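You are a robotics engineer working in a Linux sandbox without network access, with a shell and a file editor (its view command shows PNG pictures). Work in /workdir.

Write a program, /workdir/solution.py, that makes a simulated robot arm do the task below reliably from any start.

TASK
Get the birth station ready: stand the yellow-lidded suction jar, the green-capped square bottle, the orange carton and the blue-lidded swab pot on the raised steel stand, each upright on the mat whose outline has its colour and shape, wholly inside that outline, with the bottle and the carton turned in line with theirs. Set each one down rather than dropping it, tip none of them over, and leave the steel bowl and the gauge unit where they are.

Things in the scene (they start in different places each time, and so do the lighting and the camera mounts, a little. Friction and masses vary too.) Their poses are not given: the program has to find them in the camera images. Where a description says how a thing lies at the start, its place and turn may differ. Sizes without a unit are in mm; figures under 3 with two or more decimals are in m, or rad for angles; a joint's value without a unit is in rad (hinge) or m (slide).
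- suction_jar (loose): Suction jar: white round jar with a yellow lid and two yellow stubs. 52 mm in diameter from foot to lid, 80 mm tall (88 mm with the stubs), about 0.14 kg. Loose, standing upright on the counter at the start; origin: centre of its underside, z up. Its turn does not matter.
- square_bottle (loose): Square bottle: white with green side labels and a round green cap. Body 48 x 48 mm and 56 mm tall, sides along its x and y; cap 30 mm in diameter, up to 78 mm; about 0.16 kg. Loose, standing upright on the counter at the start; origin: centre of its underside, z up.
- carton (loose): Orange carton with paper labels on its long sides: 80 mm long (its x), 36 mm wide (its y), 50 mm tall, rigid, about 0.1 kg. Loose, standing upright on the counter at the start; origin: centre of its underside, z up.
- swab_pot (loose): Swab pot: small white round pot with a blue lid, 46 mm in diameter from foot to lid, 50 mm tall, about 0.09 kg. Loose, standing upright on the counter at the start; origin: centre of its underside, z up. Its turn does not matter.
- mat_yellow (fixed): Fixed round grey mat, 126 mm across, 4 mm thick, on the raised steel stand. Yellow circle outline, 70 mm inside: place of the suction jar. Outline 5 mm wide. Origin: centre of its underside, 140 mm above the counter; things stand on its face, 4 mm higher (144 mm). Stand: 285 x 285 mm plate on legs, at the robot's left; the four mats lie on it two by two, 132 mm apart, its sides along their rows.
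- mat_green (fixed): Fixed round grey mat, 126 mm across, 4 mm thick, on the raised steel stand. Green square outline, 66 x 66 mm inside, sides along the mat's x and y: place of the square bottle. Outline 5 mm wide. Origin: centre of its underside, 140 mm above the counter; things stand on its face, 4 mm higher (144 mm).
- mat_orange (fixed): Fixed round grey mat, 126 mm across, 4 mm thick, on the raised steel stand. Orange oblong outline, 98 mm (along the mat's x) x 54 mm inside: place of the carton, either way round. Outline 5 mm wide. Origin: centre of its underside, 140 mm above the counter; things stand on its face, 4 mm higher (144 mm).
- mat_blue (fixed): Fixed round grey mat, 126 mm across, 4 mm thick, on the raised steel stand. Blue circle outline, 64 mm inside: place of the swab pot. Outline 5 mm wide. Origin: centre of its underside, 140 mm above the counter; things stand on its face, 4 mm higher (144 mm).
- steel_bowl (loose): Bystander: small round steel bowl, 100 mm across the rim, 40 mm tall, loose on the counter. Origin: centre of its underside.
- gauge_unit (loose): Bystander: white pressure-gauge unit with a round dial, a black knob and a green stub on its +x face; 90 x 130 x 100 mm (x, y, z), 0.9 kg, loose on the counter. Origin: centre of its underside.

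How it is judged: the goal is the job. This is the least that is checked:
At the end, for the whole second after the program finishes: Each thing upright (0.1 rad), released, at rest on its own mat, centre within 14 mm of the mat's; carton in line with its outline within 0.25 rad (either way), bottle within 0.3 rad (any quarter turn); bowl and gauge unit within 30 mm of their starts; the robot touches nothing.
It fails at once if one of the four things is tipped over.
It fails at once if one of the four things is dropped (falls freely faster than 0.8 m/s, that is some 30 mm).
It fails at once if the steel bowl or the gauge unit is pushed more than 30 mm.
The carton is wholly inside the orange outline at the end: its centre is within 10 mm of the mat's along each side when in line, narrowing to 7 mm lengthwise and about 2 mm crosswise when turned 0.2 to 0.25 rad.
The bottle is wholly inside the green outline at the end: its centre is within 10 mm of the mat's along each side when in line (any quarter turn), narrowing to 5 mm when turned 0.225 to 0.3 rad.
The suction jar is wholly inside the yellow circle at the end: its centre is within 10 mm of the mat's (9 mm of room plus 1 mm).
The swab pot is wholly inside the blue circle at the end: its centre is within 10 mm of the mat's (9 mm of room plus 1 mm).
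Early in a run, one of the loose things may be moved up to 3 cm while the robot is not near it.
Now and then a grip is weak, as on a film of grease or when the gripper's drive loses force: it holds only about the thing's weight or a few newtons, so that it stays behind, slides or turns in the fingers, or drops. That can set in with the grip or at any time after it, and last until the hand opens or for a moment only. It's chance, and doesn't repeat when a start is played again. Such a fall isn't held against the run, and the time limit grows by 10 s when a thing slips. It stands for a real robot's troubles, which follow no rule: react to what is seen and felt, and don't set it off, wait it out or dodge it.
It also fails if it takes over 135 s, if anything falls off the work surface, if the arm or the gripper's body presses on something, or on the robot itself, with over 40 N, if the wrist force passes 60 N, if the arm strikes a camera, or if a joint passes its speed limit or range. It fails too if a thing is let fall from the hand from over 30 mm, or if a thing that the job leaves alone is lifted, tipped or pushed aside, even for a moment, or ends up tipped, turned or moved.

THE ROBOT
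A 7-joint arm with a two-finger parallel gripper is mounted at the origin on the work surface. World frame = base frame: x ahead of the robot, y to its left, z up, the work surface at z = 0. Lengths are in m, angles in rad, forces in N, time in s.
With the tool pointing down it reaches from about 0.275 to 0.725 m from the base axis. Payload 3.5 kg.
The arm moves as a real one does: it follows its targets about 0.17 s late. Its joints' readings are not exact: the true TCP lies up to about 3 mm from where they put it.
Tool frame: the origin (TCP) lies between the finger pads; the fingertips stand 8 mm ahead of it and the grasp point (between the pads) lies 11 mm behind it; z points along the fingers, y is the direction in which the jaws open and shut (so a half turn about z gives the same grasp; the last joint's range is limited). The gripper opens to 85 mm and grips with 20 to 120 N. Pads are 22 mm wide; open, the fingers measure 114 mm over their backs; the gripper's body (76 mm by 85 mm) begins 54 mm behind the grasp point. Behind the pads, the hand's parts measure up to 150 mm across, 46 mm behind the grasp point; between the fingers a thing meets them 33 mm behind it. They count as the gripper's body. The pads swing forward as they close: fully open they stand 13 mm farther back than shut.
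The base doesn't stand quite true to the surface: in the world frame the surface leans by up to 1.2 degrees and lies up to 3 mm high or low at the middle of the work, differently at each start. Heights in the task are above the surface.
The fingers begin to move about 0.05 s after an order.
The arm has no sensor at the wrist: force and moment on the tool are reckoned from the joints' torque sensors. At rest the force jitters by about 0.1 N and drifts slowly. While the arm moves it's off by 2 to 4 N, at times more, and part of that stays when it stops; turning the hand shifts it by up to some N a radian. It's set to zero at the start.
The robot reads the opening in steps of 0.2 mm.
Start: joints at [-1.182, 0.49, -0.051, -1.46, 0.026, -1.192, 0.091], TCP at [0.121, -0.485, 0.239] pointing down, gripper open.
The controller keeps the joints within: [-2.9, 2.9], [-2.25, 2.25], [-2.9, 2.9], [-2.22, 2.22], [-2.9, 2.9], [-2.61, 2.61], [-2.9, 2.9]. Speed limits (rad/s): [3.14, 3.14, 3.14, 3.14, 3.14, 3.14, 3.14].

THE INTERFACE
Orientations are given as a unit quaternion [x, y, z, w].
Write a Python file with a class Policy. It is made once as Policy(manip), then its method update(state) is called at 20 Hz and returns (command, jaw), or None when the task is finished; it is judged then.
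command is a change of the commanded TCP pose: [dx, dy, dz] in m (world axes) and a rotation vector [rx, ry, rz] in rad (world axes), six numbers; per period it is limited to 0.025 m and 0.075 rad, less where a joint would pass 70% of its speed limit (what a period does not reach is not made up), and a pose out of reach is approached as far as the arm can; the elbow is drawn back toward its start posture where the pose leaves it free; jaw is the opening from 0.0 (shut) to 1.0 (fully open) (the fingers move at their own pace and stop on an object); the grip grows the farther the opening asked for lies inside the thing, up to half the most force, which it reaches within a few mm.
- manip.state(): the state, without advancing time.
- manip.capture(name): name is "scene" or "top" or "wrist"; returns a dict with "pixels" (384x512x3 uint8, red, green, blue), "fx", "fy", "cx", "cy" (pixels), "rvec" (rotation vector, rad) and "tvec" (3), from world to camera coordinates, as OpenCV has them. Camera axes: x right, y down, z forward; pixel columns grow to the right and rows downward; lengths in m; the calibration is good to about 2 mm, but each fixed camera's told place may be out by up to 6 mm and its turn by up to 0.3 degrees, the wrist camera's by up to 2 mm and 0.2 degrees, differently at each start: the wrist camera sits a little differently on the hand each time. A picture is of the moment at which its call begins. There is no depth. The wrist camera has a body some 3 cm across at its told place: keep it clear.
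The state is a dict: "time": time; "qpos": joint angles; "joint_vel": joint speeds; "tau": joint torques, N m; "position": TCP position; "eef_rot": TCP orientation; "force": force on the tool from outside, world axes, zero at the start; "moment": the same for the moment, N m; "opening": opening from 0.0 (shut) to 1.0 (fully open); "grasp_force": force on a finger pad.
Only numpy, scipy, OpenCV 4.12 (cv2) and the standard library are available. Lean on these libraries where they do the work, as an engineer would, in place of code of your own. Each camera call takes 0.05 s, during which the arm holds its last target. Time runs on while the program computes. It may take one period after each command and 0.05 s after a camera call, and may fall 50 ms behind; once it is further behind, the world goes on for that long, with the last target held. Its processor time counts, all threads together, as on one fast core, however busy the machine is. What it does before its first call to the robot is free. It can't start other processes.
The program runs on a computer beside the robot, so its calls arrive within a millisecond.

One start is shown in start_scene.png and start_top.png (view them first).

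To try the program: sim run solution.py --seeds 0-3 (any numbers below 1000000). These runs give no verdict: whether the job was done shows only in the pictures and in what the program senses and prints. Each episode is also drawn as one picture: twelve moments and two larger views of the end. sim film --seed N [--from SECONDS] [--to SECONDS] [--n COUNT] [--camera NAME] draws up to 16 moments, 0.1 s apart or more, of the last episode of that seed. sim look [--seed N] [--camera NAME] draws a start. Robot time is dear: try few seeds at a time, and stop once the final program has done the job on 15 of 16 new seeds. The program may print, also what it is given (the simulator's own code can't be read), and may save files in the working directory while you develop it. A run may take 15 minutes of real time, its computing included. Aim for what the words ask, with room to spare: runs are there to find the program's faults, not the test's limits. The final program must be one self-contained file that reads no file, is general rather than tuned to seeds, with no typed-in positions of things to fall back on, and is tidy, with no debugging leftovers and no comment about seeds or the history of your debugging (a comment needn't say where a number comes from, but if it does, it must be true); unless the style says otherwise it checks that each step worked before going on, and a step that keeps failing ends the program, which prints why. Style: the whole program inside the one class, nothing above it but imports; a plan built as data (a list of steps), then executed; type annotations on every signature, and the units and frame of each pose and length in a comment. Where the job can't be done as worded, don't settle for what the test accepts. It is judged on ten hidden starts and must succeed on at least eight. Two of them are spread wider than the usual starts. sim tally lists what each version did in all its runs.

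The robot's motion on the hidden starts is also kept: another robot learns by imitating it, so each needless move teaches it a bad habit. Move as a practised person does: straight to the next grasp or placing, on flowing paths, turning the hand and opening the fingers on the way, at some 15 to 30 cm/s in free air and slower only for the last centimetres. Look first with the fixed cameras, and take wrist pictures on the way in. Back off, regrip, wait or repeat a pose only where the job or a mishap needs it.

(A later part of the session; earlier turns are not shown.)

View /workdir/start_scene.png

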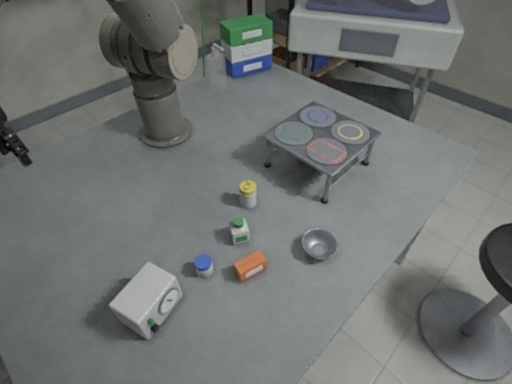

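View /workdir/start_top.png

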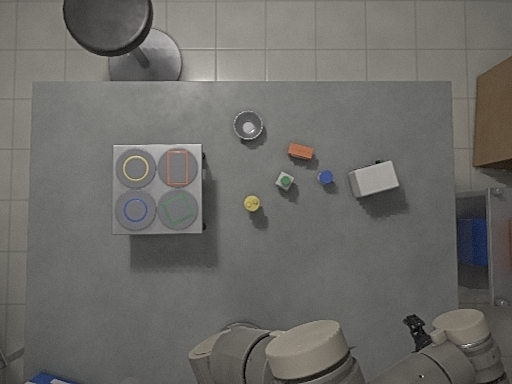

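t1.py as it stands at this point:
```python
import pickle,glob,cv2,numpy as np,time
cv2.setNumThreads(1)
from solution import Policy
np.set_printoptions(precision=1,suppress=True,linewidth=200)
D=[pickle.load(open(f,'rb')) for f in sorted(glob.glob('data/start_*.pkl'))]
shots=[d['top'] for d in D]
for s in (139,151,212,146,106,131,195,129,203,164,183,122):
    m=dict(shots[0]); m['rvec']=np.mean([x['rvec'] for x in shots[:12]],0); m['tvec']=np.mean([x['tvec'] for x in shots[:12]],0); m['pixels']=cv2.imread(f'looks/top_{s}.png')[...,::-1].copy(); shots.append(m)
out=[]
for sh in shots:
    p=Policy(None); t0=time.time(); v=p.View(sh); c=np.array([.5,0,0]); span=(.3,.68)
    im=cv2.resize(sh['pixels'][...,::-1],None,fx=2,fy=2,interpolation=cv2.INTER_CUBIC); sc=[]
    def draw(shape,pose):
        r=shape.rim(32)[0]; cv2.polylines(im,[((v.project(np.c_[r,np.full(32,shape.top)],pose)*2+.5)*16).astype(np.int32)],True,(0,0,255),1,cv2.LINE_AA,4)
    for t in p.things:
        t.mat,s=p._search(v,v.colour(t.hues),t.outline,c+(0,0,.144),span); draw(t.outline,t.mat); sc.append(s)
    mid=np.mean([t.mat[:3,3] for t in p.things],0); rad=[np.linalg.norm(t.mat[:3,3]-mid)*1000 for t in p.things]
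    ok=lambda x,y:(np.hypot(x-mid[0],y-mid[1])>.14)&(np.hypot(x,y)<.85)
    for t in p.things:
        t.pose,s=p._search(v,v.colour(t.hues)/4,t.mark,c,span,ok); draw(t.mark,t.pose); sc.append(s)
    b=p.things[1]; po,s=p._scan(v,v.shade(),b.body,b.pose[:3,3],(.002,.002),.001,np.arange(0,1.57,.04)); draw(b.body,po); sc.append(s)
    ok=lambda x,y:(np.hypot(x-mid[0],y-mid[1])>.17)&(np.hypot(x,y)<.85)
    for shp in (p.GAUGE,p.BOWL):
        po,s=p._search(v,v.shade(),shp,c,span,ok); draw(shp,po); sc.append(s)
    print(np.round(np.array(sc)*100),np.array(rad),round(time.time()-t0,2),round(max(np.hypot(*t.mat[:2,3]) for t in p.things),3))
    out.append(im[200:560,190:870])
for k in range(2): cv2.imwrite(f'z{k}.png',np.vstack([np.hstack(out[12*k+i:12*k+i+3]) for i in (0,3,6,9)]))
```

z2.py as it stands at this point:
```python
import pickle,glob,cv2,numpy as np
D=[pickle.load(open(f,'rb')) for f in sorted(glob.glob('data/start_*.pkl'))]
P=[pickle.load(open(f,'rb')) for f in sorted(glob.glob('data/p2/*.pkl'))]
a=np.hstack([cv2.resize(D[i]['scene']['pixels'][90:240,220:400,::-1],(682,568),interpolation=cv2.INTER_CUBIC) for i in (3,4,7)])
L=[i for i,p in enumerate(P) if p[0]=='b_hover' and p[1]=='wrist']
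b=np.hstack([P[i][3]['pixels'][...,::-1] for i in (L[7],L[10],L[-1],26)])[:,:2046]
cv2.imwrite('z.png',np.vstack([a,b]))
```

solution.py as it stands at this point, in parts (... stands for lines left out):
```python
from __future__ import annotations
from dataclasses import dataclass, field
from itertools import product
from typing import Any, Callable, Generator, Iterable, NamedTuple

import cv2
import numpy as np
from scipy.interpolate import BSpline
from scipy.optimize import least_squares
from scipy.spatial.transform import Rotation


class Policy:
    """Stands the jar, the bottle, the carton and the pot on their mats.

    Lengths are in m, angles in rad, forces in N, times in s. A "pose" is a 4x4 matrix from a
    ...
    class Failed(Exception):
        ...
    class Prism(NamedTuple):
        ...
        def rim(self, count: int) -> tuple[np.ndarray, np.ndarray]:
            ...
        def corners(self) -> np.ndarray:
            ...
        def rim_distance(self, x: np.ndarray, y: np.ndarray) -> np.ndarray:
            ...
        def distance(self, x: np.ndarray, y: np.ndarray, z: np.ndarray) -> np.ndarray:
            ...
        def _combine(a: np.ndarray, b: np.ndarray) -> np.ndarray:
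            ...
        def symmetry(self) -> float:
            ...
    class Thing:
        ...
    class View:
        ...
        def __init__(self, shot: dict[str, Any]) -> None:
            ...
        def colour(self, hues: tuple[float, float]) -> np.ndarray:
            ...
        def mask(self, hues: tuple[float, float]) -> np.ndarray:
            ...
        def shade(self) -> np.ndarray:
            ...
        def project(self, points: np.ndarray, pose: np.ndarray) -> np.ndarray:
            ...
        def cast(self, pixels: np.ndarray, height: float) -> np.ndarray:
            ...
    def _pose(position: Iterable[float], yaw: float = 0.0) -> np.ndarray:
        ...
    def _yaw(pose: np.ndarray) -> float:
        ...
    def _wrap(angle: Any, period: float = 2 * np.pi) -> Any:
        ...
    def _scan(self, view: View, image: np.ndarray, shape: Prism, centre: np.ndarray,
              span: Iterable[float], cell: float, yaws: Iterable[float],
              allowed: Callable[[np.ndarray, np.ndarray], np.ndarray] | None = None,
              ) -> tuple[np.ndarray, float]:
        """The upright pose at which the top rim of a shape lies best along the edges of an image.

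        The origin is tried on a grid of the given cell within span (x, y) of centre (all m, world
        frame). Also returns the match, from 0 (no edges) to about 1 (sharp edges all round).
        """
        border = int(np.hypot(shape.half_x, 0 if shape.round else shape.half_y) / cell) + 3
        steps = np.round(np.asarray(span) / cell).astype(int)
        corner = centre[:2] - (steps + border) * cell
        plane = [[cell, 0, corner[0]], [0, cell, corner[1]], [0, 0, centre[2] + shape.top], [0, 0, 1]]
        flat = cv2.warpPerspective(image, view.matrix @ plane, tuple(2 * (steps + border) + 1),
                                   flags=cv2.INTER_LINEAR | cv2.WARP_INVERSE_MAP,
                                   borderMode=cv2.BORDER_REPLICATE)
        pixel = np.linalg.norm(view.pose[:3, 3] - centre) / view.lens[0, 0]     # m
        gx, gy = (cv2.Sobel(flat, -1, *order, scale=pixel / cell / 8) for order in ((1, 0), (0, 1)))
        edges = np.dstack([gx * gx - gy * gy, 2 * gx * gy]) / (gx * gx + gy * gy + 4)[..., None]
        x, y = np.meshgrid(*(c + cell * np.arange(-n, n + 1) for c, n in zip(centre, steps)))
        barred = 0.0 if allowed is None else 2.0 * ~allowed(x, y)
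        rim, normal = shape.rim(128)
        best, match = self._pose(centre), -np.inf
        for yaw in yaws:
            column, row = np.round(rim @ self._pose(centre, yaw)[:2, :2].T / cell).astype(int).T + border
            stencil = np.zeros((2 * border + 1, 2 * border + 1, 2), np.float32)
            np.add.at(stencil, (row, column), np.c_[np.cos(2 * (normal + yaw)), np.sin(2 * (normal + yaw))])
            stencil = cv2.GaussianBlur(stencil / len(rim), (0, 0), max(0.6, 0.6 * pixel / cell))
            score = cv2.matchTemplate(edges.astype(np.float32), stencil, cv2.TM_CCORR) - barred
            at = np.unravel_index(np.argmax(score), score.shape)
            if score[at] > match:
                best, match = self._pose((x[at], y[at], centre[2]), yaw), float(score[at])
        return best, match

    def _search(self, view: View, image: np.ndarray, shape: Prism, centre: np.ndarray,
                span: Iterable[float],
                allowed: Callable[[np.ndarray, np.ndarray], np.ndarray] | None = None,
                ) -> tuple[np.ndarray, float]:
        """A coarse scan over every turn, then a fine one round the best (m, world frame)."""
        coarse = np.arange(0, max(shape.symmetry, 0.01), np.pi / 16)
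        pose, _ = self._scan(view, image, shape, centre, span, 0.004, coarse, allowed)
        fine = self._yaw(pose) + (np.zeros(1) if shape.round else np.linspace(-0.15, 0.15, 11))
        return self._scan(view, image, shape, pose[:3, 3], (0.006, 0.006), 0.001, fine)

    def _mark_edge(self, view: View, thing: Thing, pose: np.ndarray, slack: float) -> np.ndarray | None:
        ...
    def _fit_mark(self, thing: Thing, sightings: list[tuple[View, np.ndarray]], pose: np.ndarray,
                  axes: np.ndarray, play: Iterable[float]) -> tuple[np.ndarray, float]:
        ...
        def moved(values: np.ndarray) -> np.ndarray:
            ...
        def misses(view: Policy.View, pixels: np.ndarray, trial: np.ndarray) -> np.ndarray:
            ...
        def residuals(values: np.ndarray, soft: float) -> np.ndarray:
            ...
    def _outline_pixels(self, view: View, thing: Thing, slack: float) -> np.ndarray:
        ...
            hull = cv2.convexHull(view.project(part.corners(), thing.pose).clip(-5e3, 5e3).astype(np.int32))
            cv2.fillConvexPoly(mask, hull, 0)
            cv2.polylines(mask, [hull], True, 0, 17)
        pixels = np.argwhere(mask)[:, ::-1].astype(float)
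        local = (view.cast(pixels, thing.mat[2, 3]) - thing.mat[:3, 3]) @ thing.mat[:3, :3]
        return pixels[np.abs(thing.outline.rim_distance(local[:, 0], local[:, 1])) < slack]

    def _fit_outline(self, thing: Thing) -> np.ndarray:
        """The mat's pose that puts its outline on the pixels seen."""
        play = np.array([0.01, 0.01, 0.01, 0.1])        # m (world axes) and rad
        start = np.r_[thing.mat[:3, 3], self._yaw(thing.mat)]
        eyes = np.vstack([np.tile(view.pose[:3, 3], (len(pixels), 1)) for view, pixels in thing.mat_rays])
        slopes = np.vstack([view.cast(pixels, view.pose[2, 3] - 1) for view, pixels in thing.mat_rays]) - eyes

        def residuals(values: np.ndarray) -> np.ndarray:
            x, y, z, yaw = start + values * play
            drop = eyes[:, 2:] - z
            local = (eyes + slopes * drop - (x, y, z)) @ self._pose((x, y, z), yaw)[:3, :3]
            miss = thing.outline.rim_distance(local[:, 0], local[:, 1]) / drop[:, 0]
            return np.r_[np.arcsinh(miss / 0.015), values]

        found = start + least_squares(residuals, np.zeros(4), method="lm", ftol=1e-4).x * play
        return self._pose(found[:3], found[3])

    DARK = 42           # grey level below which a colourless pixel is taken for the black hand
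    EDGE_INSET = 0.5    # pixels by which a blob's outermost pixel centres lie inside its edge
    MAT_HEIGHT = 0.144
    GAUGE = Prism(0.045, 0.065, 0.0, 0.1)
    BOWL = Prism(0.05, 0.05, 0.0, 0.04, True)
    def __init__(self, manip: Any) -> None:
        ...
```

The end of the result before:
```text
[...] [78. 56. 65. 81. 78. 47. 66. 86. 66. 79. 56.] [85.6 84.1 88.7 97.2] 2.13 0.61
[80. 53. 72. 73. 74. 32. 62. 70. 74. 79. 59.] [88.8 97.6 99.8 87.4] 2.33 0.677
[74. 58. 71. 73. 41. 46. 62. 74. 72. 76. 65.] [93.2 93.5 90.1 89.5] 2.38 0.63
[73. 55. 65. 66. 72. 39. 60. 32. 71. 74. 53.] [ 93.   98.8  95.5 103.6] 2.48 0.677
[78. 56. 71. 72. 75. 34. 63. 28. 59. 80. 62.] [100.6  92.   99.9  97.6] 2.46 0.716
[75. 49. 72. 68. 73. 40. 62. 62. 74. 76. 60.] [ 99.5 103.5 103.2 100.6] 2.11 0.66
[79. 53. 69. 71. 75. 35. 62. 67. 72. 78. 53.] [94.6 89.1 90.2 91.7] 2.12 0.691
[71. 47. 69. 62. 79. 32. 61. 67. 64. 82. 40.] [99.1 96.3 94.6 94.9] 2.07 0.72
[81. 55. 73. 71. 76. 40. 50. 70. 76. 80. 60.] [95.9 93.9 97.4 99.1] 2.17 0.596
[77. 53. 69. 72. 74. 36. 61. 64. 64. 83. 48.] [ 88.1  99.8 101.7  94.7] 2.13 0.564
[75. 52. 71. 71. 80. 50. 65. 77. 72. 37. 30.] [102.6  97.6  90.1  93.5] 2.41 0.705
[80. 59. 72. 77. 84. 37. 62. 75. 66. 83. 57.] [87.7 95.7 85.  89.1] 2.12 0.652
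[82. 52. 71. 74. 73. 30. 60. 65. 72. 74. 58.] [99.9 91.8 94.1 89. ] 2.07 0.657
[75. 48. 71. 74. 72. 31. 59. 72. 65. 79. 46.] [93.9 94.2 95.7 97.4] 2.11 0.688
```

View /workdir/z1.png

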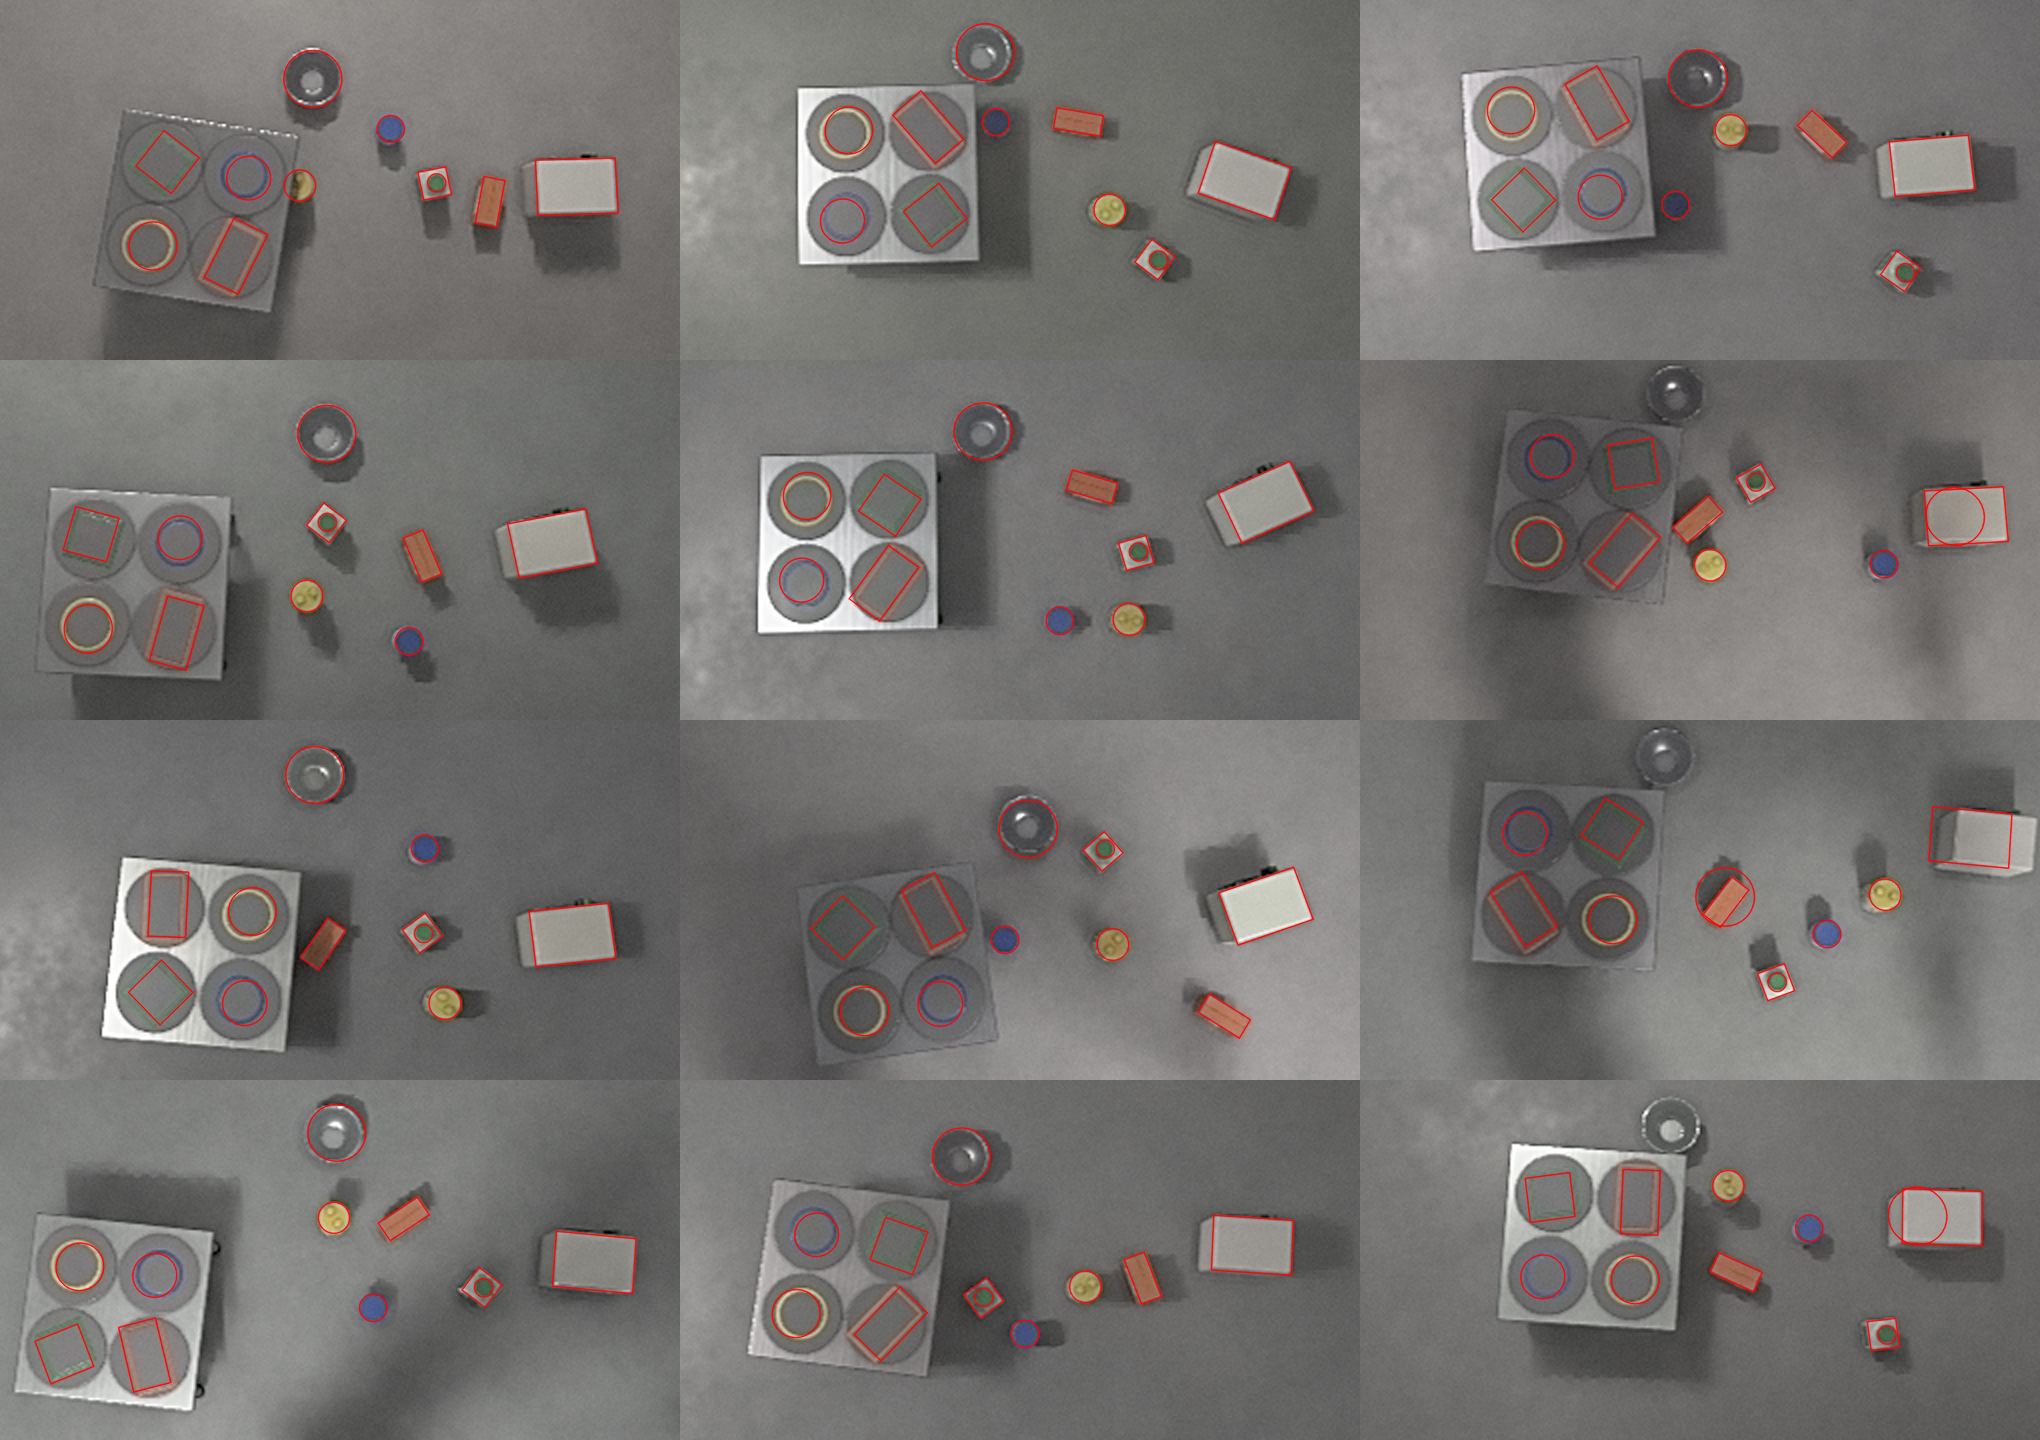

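```bash
cd /workdir; python3 - <<'E'
s=open('solution.py').read()
a=s.index("        edges = np.dstack([gx * gx"); b=s.index("    def _search(")
s=s[:a]+'''        edges = (gx + 1j * gy) ** 2 / (gx * gx + gy * gy + 4)     # twice the angle: either polarity
        rim, normal = shape.rim(128)
        stencils = np.zeros((len(yaws), 2 * border + 1, 2 * border + 1), np.complex64)
        for stencil, yaw in zip(stencils, yaws):
            column, row = border - np.round(self._pose(centre, yaw)[:2, :2] @ rim.T / cell).astype(int)
            np.add.at(stencil, (row, column), np.exp(-2j * (normal + yaw)) / len(rim))
        blur = max(0.6, 0.6 * pixel / cell)
        stencils = gaussian_filter(stencils, (0, blur, blur))
        score = fftconvolve(edges[None], stencils, "valid", axes=(1, 2)).real
        x, y = np.meshgrid(*(c + cell * np.arange(-n, n + 1) for c, n in zip(centre, steps)))
        if allowed is not None:
            score = score * allowed(x, y)
        turn, row, column = np.unravel_index(np.argmax(score), score.shape)
        return self._pose((x[row, column], y[row, column], centre[2]), yaws[turn]), float(score.max())

'''+s[b:]
s=s.replace("cell: float, yaws: Iterable[float]","cell: float, yaws: np.ndarray")
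s=s.replace("from scipy.optimize import least_squares\n","from scipy.ndimage import gaussian_filter\nfrom scipy.optimize import least_squares\nfrom scipy.signal import fftconvolve\n")
s=s.replace("np.pi / 16)","np.pi / 12)").replace("span, 0.004, coarse","span, 0.005, coarse").replace("(0.006, 0.006), 0.001, fine","(0.006, 0.006), 0.0015, fine")
s=s.replace('''    def _fit_outline(self, thing: Thing) -> np.ndarray:
        """The mat's pose that puts its outline on the pixels seen."""
        play = np.array([0.01, 0.01, 0.01, 0.1])        # m (world axes) and rad
''','''    def _fit_outline(self, thing: Thing, rise: float) -> np.ndarray:
        """The mat's pose that puts its outline on the pixels seen; its height may be off by rise (m)."""
        play = np.array([0.01, 0.01, rise, 0.1])        # m (world axes) and rad
''').replace("np.arcsinh(miss / 0.015), values","np.arcsinh(miss * focal / 3), values").replace("        eyes = np.vstack","        focal = thing.mat_rays[0][0].lens[0, 0]\n        eyes = np.vstack")
open('solution.py','w').write(s)
s=open('t1.py').read()
s=s.replace("span); draw(t.outline","span); t.mat_rays=[(v,p._outline_pixels(v,t,.015))]; t.mat=p._fit_outline(t,0); draw(t.outline").replace("[.5,0,0]","[.52,0,0]").replace("(.3,.68)","(.35,.68)").replace("<.85","<.9")
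open('t1.py','w').write(s)
E
OMP_NUM_THREADS=1 python3 t1.py
cat > t2.py <<'E'
import pickle,glob,cv2,numpy as np,time
cv2.setNumThreads(1)
from solution import Policy
from scipy.spatial.transform import Rotation as Ro
np.set_printoptions(precision=1,suppress=True,linewidth=200)
P=[pickle.load(open(f,'rb')) for f in sorted(glob.glob('data/p2/*.pkl'))]
p=Policy(None); T=dict(zip('ygob',p.things))
init={'b':(.505,.004,0,0),'y':(.552,-.114,0,0),'o':(.585,-.312,0,1.2),'g':(.652,-.175,0,0)}
mats={'b':(.4156,.2169,.144,0),'y':(.435,.3496,.144,0),'o':(.5475,.1977,.144,-.6),'g':(.567,.33,.144,.75)}
for k,t in T.items():
    pose=p._pose(init[k][:3],init[k][3]); S=[]; print(k)
    t.mat=p._pose(mats[k][:3],mats[k][3])
    for i,(tag,c,st,sh) in enumerate(P):
        if c!='wrist' or tag[0]!=k: continue
        t0=time.time(); v=p.View(sh); t1=time.time()
        tool=np.eye(4); tool[:3,:3]=Ro.from_quat(st['eef_rot']).as_matrix(); tool[:3,3]=st['position']
        if tag[2:] in('hover','down'):
            e=p._mark_edge(v,t,pose,.05)
            if e is None: continue
            S.append((v,e)); play=(.02,.02,.01,0,0,0 if t.mark.round else .2); t2=time.time()
            a,q=p._fit_mark(t,S[-1:],pose,np.eye(3),play); t3=time.time(); b,q2=p._fit_mark(t,S[-4:],a,np.eye(3),play)
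            y=p._scan(v,v.shade(),t.body,a[:3,3],(.003,.003),.001,np.arange(-.78,.78,.035)) if k=='g' else (a,0)
            print(i,tag,st['position'][2].round(3),a[:3,3]*1000,round(np.degrees(p._yaw(y[0])),1),round(y[1],2),round(q,2),b[:3,3]*1000,round(q2,2),np.array([t1-t0,t2-t1,t3-t2])*1000)
            held=np.linalg.inv(tool)@a
        elif k!='b':
            pose=tool@held
            if tag[2:] in('open','up'): continue
            e=p._mark_edge(v,t,pose,.03)
            if e is None: print(i,'none'); continue
            a,q=p._fit_mark(t,[(v,e)],pose,tool[:3,:3],(.01,.003,.01,0,.2,0 if t.mark.round else .05)); h=np.linalg.inv(tool)@a
            t.pose=a; m=''
            if tag[2:] in('carry','lower'):
                px=p._outline_pixels(v,t,.02)
                if len(px)>100:
                    px=px[np.linspace(0,len(px)-1,150).astype(int)]; t.mat_rays.append((v,px)); allr=t.mat_rays; t.mat_rays=allr[-1:]; m1=p._fit_outline(t,.01); t.mat_rays=allr; m2=p._fit_outline(t,.01); m=(m1[:3,3]*1000,m2[:3,3]*1000,round(np.degrees(p._yaw(m2)),1))
            if i%2 or m: print(i,tag,h[:3,3]*1000,(Ro.from_matrix(h[:3,:3]@held[:3,:3].T)).as_rotvec(degrees=True),round(q,2),round(a[2,3]*1000,1),*m)
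E
OMP_NUM_THREADS=1 python3 t2.py
```

```text
[81. 62. 73. 75. 79. 45. 64. 73. 71. 78. 55.] [94.4 94.1 94.3 94.4] 0.87 0.656
[79. 66. 73. 79. 79. 39. 63. 82. 72. 80. 51.] [93.5 93.5 93.7 93.8] 0.29 0.643
[74. 63. 73. 74. 76. 37. 61. 74. 70. 73. 49.] [93.2 93.2 93.5 93. ] 0.3 0.638
[80. 62. 73. 76. 77. 45. 59. 71. 75. 79. 63.] [93.3 93.5 93.6 93.2] 0.29 0.684
[75. 62. 71. 68. 76. 43. 64. 63. 74. 76. 64.] [93.5 93.3 93.6 93.6] 0.22 0.709
[78. 58. 73. 73. 76. 43. 63. 64. 74. 78. 50.] [93.9 93.7 94.3 94.1] 0.21 0.691
[77. 59. 69. 68. 70. 33. 50. 54. 72. 83. 61.] [93.9 93.5 93.6 93.7] 0.22 0.659
[79. 61. 72. 75. 76. 51. 65. 66. 69. 81. 62.] [93.9 93.4 94.1 93.2] 0.31 0.683
[73. 52. 69. 66. 75. 38. 57. 56. 62. 85. 50.] [93.8 93.4 93.5 93.7] 0.28 0.636
[75. 64. 71. 68. 74. 54. 57. 69. 71. 79. 54.] [93.  93.3 93.2 93.5] 0.27 0.674
[76. 58. 68. 79. 76. 45. 66. 83. 66. 79. 56.] [92.7 92.9 93.2 92.6] 0.42 0.602
[78. 52. 72. 71. 72. 31. 62. 68. 74. 79. 59.] [93.6 93.3 93.5 93.7] 0.24 0.671
[73. 59. 70. 72. 40. 45. 62. 72. 72. 76. 66.] [92.5 93.  92.9 92.5] 0.31 0.632
[72. 54. 66. 66. 70. 37. 60. 31. 71. 76. 48.] [93.1 93.1 92.6 92.2] 0.21 0.674
[76. 55. 70. 71. 72. 32. 62. 27. 59. 80. 61.] [94.5 94.2 94.4 94.7] 0.49 0.708
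[75. 48. 71. 68. 72. 38. 61. 60. 74. 77. 61.] [95.4 94.8 95.1 95.4] 0.19 0.651
[77. 51. 69. 69. 73. 34. 62. 65. 72. 78. 54.] [92.2 92.6 92.5 92.4] 0.22 0.684
[69. 45. 70. 59. 77. 31. 61. 65. 64. 82. 44.] [93.2 93.5 93.1 92.8] 0.26 0.717
[79. 54. 73. 70. 74. 39. 49. 68. 76. 80. 58.] [94.  94.  93.8 94.1] 0.29 0.593
[75. 53. 68. 70. 72. 35. 61. 62. 63. 84. 47.] [92.6 93.2 93.1 93.1] 0.27 0.561
[74. 52. 70. 69. 78. 49. 65. 75. 72. 73. 48.] [95.1 94.9 94.7 95.3] 0.4 0.708
[79. 59. 72. 75. 81. 35. 62. 72. 66. 84. 53.] [93.1 92.5 92.9 92.6] 0.25 0.656
[79. 51. 71. 72. 71. 29. 60. 63. 72. 74. 59.] [93.1 93.2 93.3 92.8] 0.26 0.665
[73. 47. 71. 73. 70. 30. 59. 70. 65. 79. 55.] [92.4 92.5 92.7 92.7] 0.3 0.694
y
73 y_hover 0.29 [ 548.3 -121.3   -6.8] 0.0 0 1.0 [ 548.7 -124.1  -10.8] 1.0 [2.9 4.5 8.9]
74 y_hover 0.279 [ 547.6 -116.2    0.9] 0.0 0 1.0 [ 547.8 -117.3   -1. ] 1.0 [3.4 2.  6.6]
75 y_hover 0.267 [ 547.4 -116.7    0.4] 0.0 0 1.0 [ 547.6 -116.9   -0.2] 1.0 [25.6  2.   5.8]
76 y_hover 0.254 [ 547.3 -117.2   -0.7] 0.0 0 1.0 [ 547.5 -116.8    0. ] 0.97 [23.1  2.4  7.5]
77 y_hover 0.241 [ 546.9 -117.3   -1.2] 0.0 0 1.0 [ 547.3 -116.4    0.7] 1.0 [25.9  2.2  6.2]
78 y_hover 0.228 [ 546.2 -117.7   -3.2] 0.0 0 1.0 [ 547.1 -116.7    0.2] 1.0 [27.9  2.3  5.9]
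79 y_hover 0.218 [ 545.5 -117.3   -3.7] 0.0 0 1.0 [ 546.8 -116.8   -0.2] 0.98 [27.6  3.5  7.1]
80 y_hover 0.211 [ 545.3 -116.6   -2.7] 0.0 0 1.0 [ 546.5 -116.6   -0.3] 1.0 [23.4  2.4  7.7]
81 y_hover 0.206 [ 545.  -116.    -3.2] 0.0 0 1.0 [ 546.1 -116.4   -0.8] 0.98 [19.2  2.6  5.3]
82 y_hover 0.204 [ 545.1 -115.9   -2.3] 0.0 0 1.0 [ 545.6 -116.3   -1.6] 1.0 [6.2 2.5 7.1]
83 y_down 0.204 [ 544.7 -116.    -3.7] 0.0 0 1.0 [ 545.1 -116.1   -2.8] 1.0 [15.2  2.3  5.2]
84 y_down 0.201 [ 544.5 -116.    -4. ] 0.0 0 1.0 [ 544.7 -116.    -3.6] 1.0 [36.7  2.6  7.9]
85 y_down 0.19 [ 544.9 -116.    -2.5] 0.0 0 1.0 [ 544.7 -116.    -3.3] 1.0 [24.   3.   7.1]
86 y_down 0.168 [ 545.3 -116.    -1.9] 0.0 0 1.0 [ 544.8 -116.    -3.1] 1.0 [21.2  2.9  7.1]
87 y_down 0.142 [ 545.6 -116.    -1.1] 0.0 0 1.0 [ 545.1 -116.    -2.3] 0.98 [22.6  3.   9. ]
88 y_down 0.115 [ 546.8 -116.1    1. ] 0.0 0 1.0 [ 545.7 -116.    -0.8] 0.92 [24.8  3.4  8. ]
89 y_down 0.089 [ 546.9 -116.1    1.4] 0.0 0 0.9 [ 546.2 -116.     0.3] 0.85 [24.4  3.2  8.8]
90 y_down 0.069 [ 547.5 -116.1    2.2] 0.0 0 0.93 [ 546.8 -116.1    1.2] 0.9 [24.2  3.7  6.9]
91 y_down 0.056 [ 547.7 -116.3    2.5] 0.0 0 0.83 [ 547.3 -116.2    2. ] 0.87 [23.6  4.   7.8]
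93 y_lift [-5.4  0.7 53.5] [ 0.  -4.8 -0. ] 1.0 1.9
95 y_lift [-4.2  0.6 53.6] [-0.  -3.8 -0. ] 0.97 35.7
97 y_lift [-4.6  0.6 53.5] [-0.  -4.2 -0. ] 1.0 119.1
99 y_lift [-7.5  0.7 53.8] [-0.  -6.4 -0. ] 0.97 206.1
101 y_carry [-5.8  0.7 53.8] [-0.  -5.1  0. ] 1.0 248.9
103 y_carry [-6.1  0.6 53.7] [ 0.  -5.3 -0. ] 0.97 250.5
105 y_carry [-4.2  0.6 53.5] [ 0. -4.  0.] 0.98 250.8
107 y_carry [-5.6  0.6 53.7] [ 0. -5. -0.] 0.98 250.7 [425.  345.  151.7] [425.  345.  151.7] -0.0
108 y_carry [-3.9  0.5 53.4] [-0.  -3.8 -0. ] 0.97 251.2 [426.9 341.8 155.3] [426.9 341.7 155.3] -0.0
109 y_carry [-5.   0.6 53.8] [-0.  -4.4 -0. ] 0.92 250.8 [427.9 341.  156.9] [427.4 341.2 156. ] -0.0
110 y_carry [-4.9  0.7 53.5] [-0.  -4.5 -0. ] 0.97 251.2 [427.7 341.3 156.3] [427.5 341.2 156.1] 0.0
111 y_carry [-4.   0.6 53.5] [-0.  -3.8 -0. ] 0.98 251.5 [427.6 341.9 155.7] [427.4 341.5 155.8] -0.0
112 y_carry [-4.7  0.6 53.5] [-0.  -4.4 -0. ] 0.97 251.4 [427.4 342.5 154.8] [427.3 341.9 155.4] -0.0
113 y_carry [-3.4  0.5 53.2] [-0.  -3.5  0. ] 0.93 251.3 [427.7 341.8 155.2] [427.4 341.7 155.7] -0.0
114 y_carry [-5.8  0.6 53.8] [-0.  -5.2 -0. ] 0.93 250.2 [427.6 342.1 154.3] [427.5 341.7 155.7] -0.0
115 y_carry [-5.8  0.6 53.7] [-0.  -5.2  0. ] 0.93 250.3 [427.5 342.  153.2] [427.5 341.7 155.7] 0.0
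116 y_lower [-4.5  0.6 53.5] [-0.  -4.2 -0. ] 0.95 250.4 [427.8 341.9 155.1] [427.6 341.8 155.7] 0.0
117 y_lower [-5.3  0.7 53.7] [-0.  -4.7  0. ] 0.93 248.4 [427.9 342.  156.1] [427.6 341.8 155.7] -0.0
118 y_lower [-5.7  0.7 53.8] [ 0. -5. -0.] 0.95 236.0 [428.  341.8 156.2] [427.6 341.8 155.7] 0.0
119 y_lower [-6.   0.6 53.8] [ 0.  -5.3  0. ] 0.97 217.9 [427.9 342.1 154.8] [427.7 341.8 155.7] 0.0
120 y_lower [-4.9  0.7 53.7] [-0.  -4.4 -0. ] 0.97 197.3 [427.6 341.7 152.8] [427.7 341.8 155.7] 0.0
121 y_lower [-3.6  0.6 53.2] [-0.  -3.7 -0. ] 0.92 179.0 [428.5 342.3 156.7] [427.8 341.9 155.7] 0.0
122 y_lower [-3.9  0.7 53.3] [ 0.  -3.8 -0. ] 0.95 161.3 [429.4 343.  159.7] [427.8 341.9 155.7] -0.0
123 y_touch [-4.1  0.7 53.3] [-0.  -3.9 -0. ] 0.97 151.3
g
212 g_hover 0.274 [ 653.3 -181.2  -14.5] 7.4 0.43 0.93 [ 653.2 -184.7  -19.8] 0.97 [2.9 2.2 8.2]
213 g_hover 0.261 [ 652.3 -180.4  -15.6] 7.4 0.56 0.93 [ 652.6 -181.5  -16.1] 0.92 [4.2 2.7 8.5]
214 g_hover 0.249 [ 651.6 -176.9  -12. ] 7.4 0.64 0.92 [ 652.3 -177.    -9.7] 0.82 [4.2 2.7 7.5]
215 g_hover 0.237 [ 650.2 -176.8  -15.2] 7.4 0.63 1.0 [ 652.1 -174.7   -6.4] 0.65 [4.  2.6 9.1]
216 g_hover 0.227 [ 648.9 -175.3  -15.7] 9.5 0.65 1.0 [ 651.7 -173.6   -5.3] 0.58 [4.6 3.  9.4]
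217 g_hover 0.217 [ 647.8 -173.2  -15.7] 9.5 0.68 1.0 [ 651.4 -172.4   -4.1] 0.6 [ 4.5  3.2 10.3]
218 g_hover 0.21 [ 646.7 -171.6  -17.7] 9.5 0.66 0.98 [ 651.  -171.8   -4.7] 0.62 [4.7 3.  9.8]
219 g_hover 0.206 [ 645.9 -170.3  -17.4] 11.5 0.64 0.95 [ 650.  -171.4   -6.9] 0.68 [4.4 3.  9.5]
220 g_hover 0.204 [ 645.4 -169.9  -19.2] 11.5 0.62 1.0 [ 647.6 -171.   -13.6] 0.77 [ 4.4  3.1 10.2]
221 g_down 0.204 [ 645.6 -169.9  -18.3] 9.5 0.62 1.0 [ 644.5 -170.2  -22.8] 1.0 [ 4.5  3.2 10.2]
222 g_down 0.202 [ 645.7 -169.8  -17.4] 9.5 0.64 1.0 [ 643.5 -169.8  -25.6] 1.0 [4.7 3.1 9.6]
223 g_down 0.19 [ 645.2 -169.7  -18.1] 9.5 0.62 1.0 [ 643.4 -169.6  -25.6] 1.0 [3.4 2.3 6.5]
224 g_down 0.17 [ 644.9 -169.9  -17.4] 11.5 0.58 1.0 [ 643.7 -169.7  -23. ] 0.97 [3.3 2.3 6.1]
225 g_down 0.145 [ 644.2 -170.1  -16.7] 7.4 0.5 0.98 [ 644.1 -169.8  -19.6] 0.82 [3.5 2.5 8.2]
226 g_down 0.118 [ 646.5 -170.5  -10.3] 9.5 0.52 0.88 [ 644.9 -170.1  -15.1] 0.85 [3.6 2.6 7.2]
227 g_down 0.091 [ 649.  -170.7   -4.5] 9.5 0.5 0.87 [ 646.3 -170.4  -10.6] 0.72 [4.4 3.1 7.9]
228 g_down 0.068 [ 649.3 -170.8   -3. ] 9.5 0.35 0.93 [ 648.4 -170.6   -5.5] 0.85 [ 4.8  4.1 10.9]
229 g_down 0.052 [ 649.9 -170.9   -1.4] 7.4 0.37 0.92 [ 649.4 -170.8   -2.8] 0.8 [3.7 3.4 7.2]
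230 g_down 0.043 [ 649.7 -170.9   -1.2] 9.5 0.41 0.92 [ 649.8 -170.8   -1.6] 0.88 [ 3.8  3.7 13.8]
231 g_close [-5.6  0.3 44. ] [-0.  -3.7  0. ] 0.93 -0.7
233 g_lift [-4.6  0.3 44.3] [ 0.  -2.7 -0. ] 0.95 5.5
235 g_lift [-3.9  0.3 44.5] [-0.  -2.1 -0. ] 0.93 70.6
237 g_lift [-3.7  0.3 44.2] [ 0.  -2.1  0. ] 0.93 164.1
239 g_lift [-4.5  0.3 44.5] [-0.  -2.7 -0. ] 0.95 239.6
241 g_carry [-4.8  0.4 44.6] [-0.  -2.8 -0. ] 0.95 258.0
243 g_carry [-4.   0.3 44.4] [ 0.  -2.3  0. ] 0.95 259.9
245 g_carry [-4.3  0.4 44.4] [ 0.  -2.5  0. ] 0.93 260.0
247 g_carry [-3.3  0.3 44.1] [-0.  -1.9  0. ] 0.95 260.3 [554.4 328.  148.3] [554.4 328.  148.3] 41.5
248 g_carry [-3.9  0.2 44.2] [ 0.  -2.3  0. ] 0.92 260.2 [557.5 322.5 155.1] [557.4 322.6 154.8] 41.5
249 g_carry [-4.9  0.3 44.5] [ 0. -3.  0.] 0.95 259.8 [557.8 322.6 155.1] [557.7 322.3 155.3] 41.8
250 g_carry [-5.8  0.3 44.1] [-0.  -3.9  0. ] 0.93 261.1 [557.7 323.1 154.1] [557.7 322.5 155.1] 41.7
251 g_carry [-4.5  0.3 44.1] [-0.  -2.8  0. ] 0.93 260.5 [557.6 323.4 152.7] [557.8 322.5 155.1] 41.8
252 g_carry [-6.3  0.2 43.9] [-0.  -4.4 -0. ] 0.95 260.2 [558.2 322.4 156.9] [557.7 322.6 154.9] 41.9
253 g_carry [-4.9  0.3 44.2] [-0.  -3.1 -0. ] 0.93 259.9 [558.  322.5 154.9] [557.9 322.4 155.2] 41.8
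254 g_carry [-4.   0.3 44.3] [ 0.  -2.2 -0. ] 0.97 259.7 [558.2 322.4 155.3] [557.9 322.4 155.3] 41.8
255 g_carry [-5.6  0.4 44.2] [-0.  -3.7  0. ] 0.93 259.7 [557.8 322.4 151.8] [557.9 322.4 155.3] 41.8
256 g_lower [-5.1  0.3 44.3] [ 0.  -3.2 -0. ] 0.97 259.7 [558.  322.3 153. ] [558.  322.4 155.4] 41.8
257 g_lower [-4.7  0.4 44.2] [-0.  -2.9 -0. ] 0.95 258.4 [558.  322.2 153.3] [558.  322.4 155.4] 41.8
258 g_lower [-4.2  0.3 44.4] [ 0.  -2.4  0. ] 0.95 247.3 [558.2 322.3 153.8] [558.1 322.3 155.4] 41.8
259 g_lower [-4.3  0.3 44.4] [-0.  -2.4  0. ] 0.97 230.8 [558.7 322.4 157.2] [558.1 322.3 155.5] 41.9
260 g_lower [-5.2  0.3 44. ] [-0.  -3.3 -0. ] 0.95 211.4 [558.2 322.2 152.3] [558.2 322.3 155.5] 41.8
261 g_lower [-5.9  0.3 44. ] [ 0.  -3.9  0. ] 0.97 191.3 [558.6 322.3 154.6] [558.2 322.3 155.6] 41.9
262 g_lower [-5.9  0.3 43.9] [ 0. -4. -0.] 0.95 174.0 [559.1 322.7 156.3] [558.3 322.3 155.6] 41.8
263 g_lower [-5.8  0.4 44.1] [ 0.  -3.8  0. ] 0.95 158.4 [559.4 322.7 157.1] [558.4 322.3 155.6] 41.8
o
140 o_hover 0.263 [ 585.9 -318.7    2.1] 81.9 0 0.62 [ 586.1 -318.2    2.7] 0.62 [ 6.2  4.3 30.3]
141 o_hover 0.255 [ 580.5 -321.5   -2.8] 71.0 0 0.8 [ 584.1 -323.9   -4.1] 0.6 [ 6.7  4.6 29.8]
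142 o_hover 0.247 [ 580.7 -320.3   -1.8] 71.4 0 0.8 [ 580.8 -322.1   -3.3] 0.8 [ 7.8  4.3 30.8]
143 o_hover 0.24 [ 580.4 -320.7   -2.4] 70.5 0 1.0 [ 580.7 -321.5   -2.8] 1.0 [ 5.7  3.5 18.8]
145 o_hover 0.227 [ 583.  -321.5   -4. ] 74.9 0 0.57 [ 580.8 -321.5   -3.2] 0.55 [ 3.   1.9 10.4]
146 o_hover 0.221 [ 580.9 -319.5   -1.6] 71.1 0 0.88 [ 580.9 -320.9   -3. ] 0.93 [3.5 2.1 7.2]
147 o_hover 0.216 [ 580.9 -318.3    0. ] 70.9 0 1.0 [ 580.9 -319.9   -2.2] 1.0 [4.  2.1 7. ]
148 o_hover 0.212 [ 580.8 -317.3    1.2] 70.5 0 1.0 [ 580.9 -318.2    0.1] 1.0 [3.7 2.9 9.6]
149 o_hover 0.208 [ 580.9 -316.9    2.1] 70.7 0 0.98 [ 580.9 -317.4    1.6] 1.0 [4.  2.1 7.4]
150 o_hover 0.206 [ 581.  -316.8    2.7] 70.5 0 1.0 [ 580.9 -317.     2.2] 1.0 [3.9 2.4 8.6]
151 o_hover 0.204 [ 581.3 -316.7    3.5] 70.8 0 1.0 [ 580.9 -316.9    2.4] 1.0 [3.7 2.1 9.3]
152 o_down 0.204 [ 581.2 -316.7    4.1] 70.6 0 0.98 [ 581.1 -316.7    3.3] 0.98 [ 4.5  2.7 10.4]
153 o_down 0.202 [ 581.3 -316.7    3.4] 70.7 0 0.98 [ 581.2 -316.6    3.7] 0.98 [3.6 2.3 8.1]
154 o_down 0.191 [ 581.2 -317.     3.2] 70.8 0 1.0 [ 581.3 -316.7    3.9] 0.98 [4.  2.4 7.9]
155 o_down 0.173 [ 581.3 -316.7    3.5] 70.3 0 0.98 [ 581.3 -316.7    3.9] 0.98 [3.6 2.4 6.4]
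156 o_down 0.149 [ 581.5 -316.6    3.1] 70.4 0 1.0 [ 581.3 -316.8    3.4] 1.0 [ 4.2  3.1 12.8]
157 o_down 0.122 [ 581.6 -316.9    2.4] 70.6 0 1.0 [ 581.4 -316.8    2.9] 0.98 [4.1 2.6 8.7]
158 o_down 0.094 [ 581.6 -317.3    1.6] 70.7 0 1.0 [ 581.5 -317.     2.3] 0.98 [4.4 2.7 8.6]
159 o_down 0.068 [ 581.8 -317.2    1.6] 70.7 0 1.0 [ 581.6 -317.1    1.9] 1.0 [3.6 2.9 8.3]
160 o_down 0.046 [ 581.9 -317.3    1.3] 70.8 0 1.0 [ 581.7 -317.2    1.6] 1.0 [4.3 3.3 9. ]
161 o_down 0.031 [ 582.  -317.3    1.5] 70.6 0 1.0 [ 581.9 -317.3    1.5] 0.98 [3.7 3.5 8.7]
162 o_down 0.023 [ 582.  -317.4    1.8] 70.6 0 1.0 [ 581.9 -317.3    1.5] 0.98 [40.4  3.9  8.4]
163 o_close [-0.1  0.6 21.6] [-0.   1.1  0.6] 0.98 1.6
165 o_lift [ 0.2  0.6 22.1] [-0.   1.6  0.5] 0.95 7.4
167 o_lift [ 0.1  0.6 22.2] [-0.   1.5  0.5] 0.97 67.5
169 o_lift [-0.2  0.6 22.2] [-0.   1.2  0.6] 0.98 158.2
171 o_lift [ 0.1  0.7 22.3] [-0.   1.6  0.5] 0.97 242.0
173 o_carry [-0.3  0.7 22. ] [-0.   1.   0.6] 0.98 282.5
175 o_carry [ 0.1  0.7 22.2] [-0.   1.7  0.5] 0.97 282.0
177 o_carry [-0.3  0.7 22. ] [-0.   1.1  0.5] 1.0 282.5
179 o_carry [ 0.   0.7 22.4] [0.  2.  0.5] 1.0 282.6
180 o_carry [-0.3  0.6 22.2] [-0.   1.7  0.6] 1.0 283.0 [538.3 196.9 145.5] [538.3 196.9 145.5] -36.6
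181 o_carry [-0.3  0.6 22.4] [-0.   1.8  0.5] 0.98 282.9 [537.3 193.4 150.2] [536.5 196.  145.7] -34.2
182 o_carry [-0.4  0.7 22.8] [-0.   2.2  0.5] 1.0 282.6 [538.4 190.7 155.2] [538.2 191.4 152.9] -34.6
183 o_carry [-0.4  0.7 22.3] [-0.   1.2  0.5] 1.0 283.5 [538.6 191.5 155. ] [538.1 192.  152.6] -34.7
184 o_carry [ 0.2  0.9 23.6] [-0.   3.6  0.1] 0.98 282.6 [538.4 192.2 154.8] [537.9 192.6 151.9] -34.6
185 o_carry [ 0.1  0.8 22.6] [-0.   1.9  0.3] 0.85 283.5 [538.2 193.7 152.2] [537.7 193.2 151.2] -34.6
186 o_carry [ 0.   0.8 22.6] [-0.   1.9  0.5] 0.93 283.3 [538.5 193.4 153.5] [537.6 193.7 150.6] -34.6
187 o_carry [-0.7  0.7 22.3] [-0.   1.1  0.7] 1.0 283.6 [539.3 193.5 156. ] [537.8 193.7 150.8] -34.7
188 o_carry [-0.5  0.7 22.4] [-0.   1.3  0.6] 0.93 283.5 [538.8 193.9 151.1] [538.  193.6 150.9] -34.6
189 o_lower [-0.5  0.9 22.6] [-0.   1.4  0.3] 0.95 282.0 [539.1 193.5 152.4] [538.1 193.5 151.1] -34.5
190 o_lower [-0.4  0.9 22.7] [0.  1.6 0.3] 0.95 280.4 [539.  193.8 153.2] [538.2 193.5 151.1] -34.4
191 o_lower [-0.4  0.8 22.4] [-0.   1.4  0.4] 0.97 270.7 [538.7 193.2 150.4] [538.2 193.4 151.3] -34.3
192 o_lower [-0.4  0.8 22.4] [-0.   1.4  0.4] 0.95 255.9 [539.1 193.6 153. ] [538.3 193.4 151.3] -34.3
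193 o_lower [-0.3  0.9 22.5] [-0.   1.4  0.3] 0.95 236.9 [539.1 193.5 153.7] [538.4 193.4 151.4] -34.3
194 o_lower [ 0.   0.9 22.7] [-0.   2.   0.3] 0.93 215.8 [539.1 193.5 152.9] [538.4 193.3 151.5] -34.3
195 o_lower [ 0.2  0.6 20.9] [-0.   1.   1.1] 0.92 197.3 [539.  193.1 153.2] [538.4 193.3 151.6] -34.3
196 o_lower [ 0.7  0.7 20.3] [-0.   2.2  1.2] 0.78 180.7 [539.4 193.  156.6] [538.5 193.2 151.6] -34.2
197 o_lower [ 0.7  0.7 20.3] [-0.   1.8  0.9] 0.77 168.6 [539.5 192.6 158.1] [538.5 193.1 151.9] -34.0
198 o_lower [ 0.5  0.6 20.9] [-0.   1.3  0.4] 0.92 161.0 [540.1 193.4 158.9] [538.5 193.  152.2] -33.9
199 o_touch [-0.1  0.5 19.9] [ 0.  -0.1  0.4] 0.9 152.9
b
13 b_hover 0.221 [503.8   9.   -0.9] 0.0 0 0.98 [504.    9.5  -1.4] 0.98 [2.7 2.1 9.5]
14 b_hover 0.217 [503.5   8.6  -1.3] 0.0 0 0.98 [503.6   8.9  -1.3] 0.95 [4.1 2.4 8. ]
15 b_hover 0.215 [503.    8.4  -2.8] 0.0 0 1.0 [502.8   6.7   1.3] 0.98 [ 4.7  3.  10.8]
16 b_hover 0.212 [502.2   7.5  -4.1] 0.0 0 1.0 [502.4   5.5   2.9] 0.88 [5.  2.9 7.6]
17 b_hover 0.209 [501.4   5.8  -3.7] 0.0 0 1.0 [502.1   4.6   3.6] 0.87 [4.1 2.6 8. ]
18 b_hover 0.207 [500.9   4.1  -2.5] 0.0 0 1.0 [501.9   4.    3.6] 0.9 [4.3 2.3 8.6]
19 b_hover 0.206 [500.4   3.   -3.1] 0.0 0 1.0 [501.8   3.3   3.3] 0.93 [5.2 2.7 7.4]
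20 b_hover 0.205 [499.6   2.2  -3.6] 0.0 0 1.0 [501.5   2.9   2.4] 0.93 [3.8 2.5 8.3]
21 b_hover 0.204 [499.2   1.8  -4.8] 0.0 0 1.0 [500.9   2.5   0.2] 0.95 [4.3 2.9 7.1]
22 b_hover 0.204 [498.9   1.5  -5.1] 0.0 0 1.0 [499.8   2.1  -3. ] 1.0 [ 4.6  2.9 10.8]
23 b_down 0.204 [498.9   1.4  -4.9] 0.0 0 1.0 [499.    1.7  -5. ] 1.0 [4.8 2.9 8.3]
24 b_down 0.202 [499.2   1.7  -4. ] 0.0 0 1.0 [498.8   1.6  -5.5] 1.0 [4.6 2.9 9.1]
25 b_down 0.191 [499.3   1.6  -3.5] 0.0 0 1.0 [498.8   1.5  -5.2] 1.0 [ 5.1  3.  10. ]
26 b_down 0.173 [499.2   1.7  -3.4] 0.0 0 1.0 [499.    1.6  -4.5] 1.0 [4.1 2.8 5.3]
27 b_down 0.149 [499.2   1.6  -3.1] 0.0 0 1.0 [499.1   1.6  -3.7] 1.0 [5.  3.4 7.4]
28 b_down 0.122 [499.4   1.5  -2.1] 0.0 0 1.0 [499.2   1.6  -2.9] 1.0 [3.9 2.7 5.8]
29 b_down 0.094 [500.3   1.6   0. ] 0.0 0 1.0 [499.7   1.6  -1.5] 1.0 [4.7 3.1 9.2]
30 b_down 0.067 [500.9   1.4   1.4] 0.0 0 1.0 [500.2   1.5  -0. ] 0.98 [4.8 3.7 5.9]
31 b_down 0.046 [501.7   1.4   2.8] 0.0 0 1.0 [500.9   1.5   1.4] 0.93 [ 4.7  4.1 10.5]
32 b_down 0.031 [502.    1.4   3.3] 0.0 0 0.95 [501.4   1.5   2.4] 0.92 [5.  4.1 9.7]
33 b_down 0.023 [502.2   1.5   3.6] 0.0 0 0.95 [501.8   1.5   3.1] 0.93 [4.  3.4 6.7]
```

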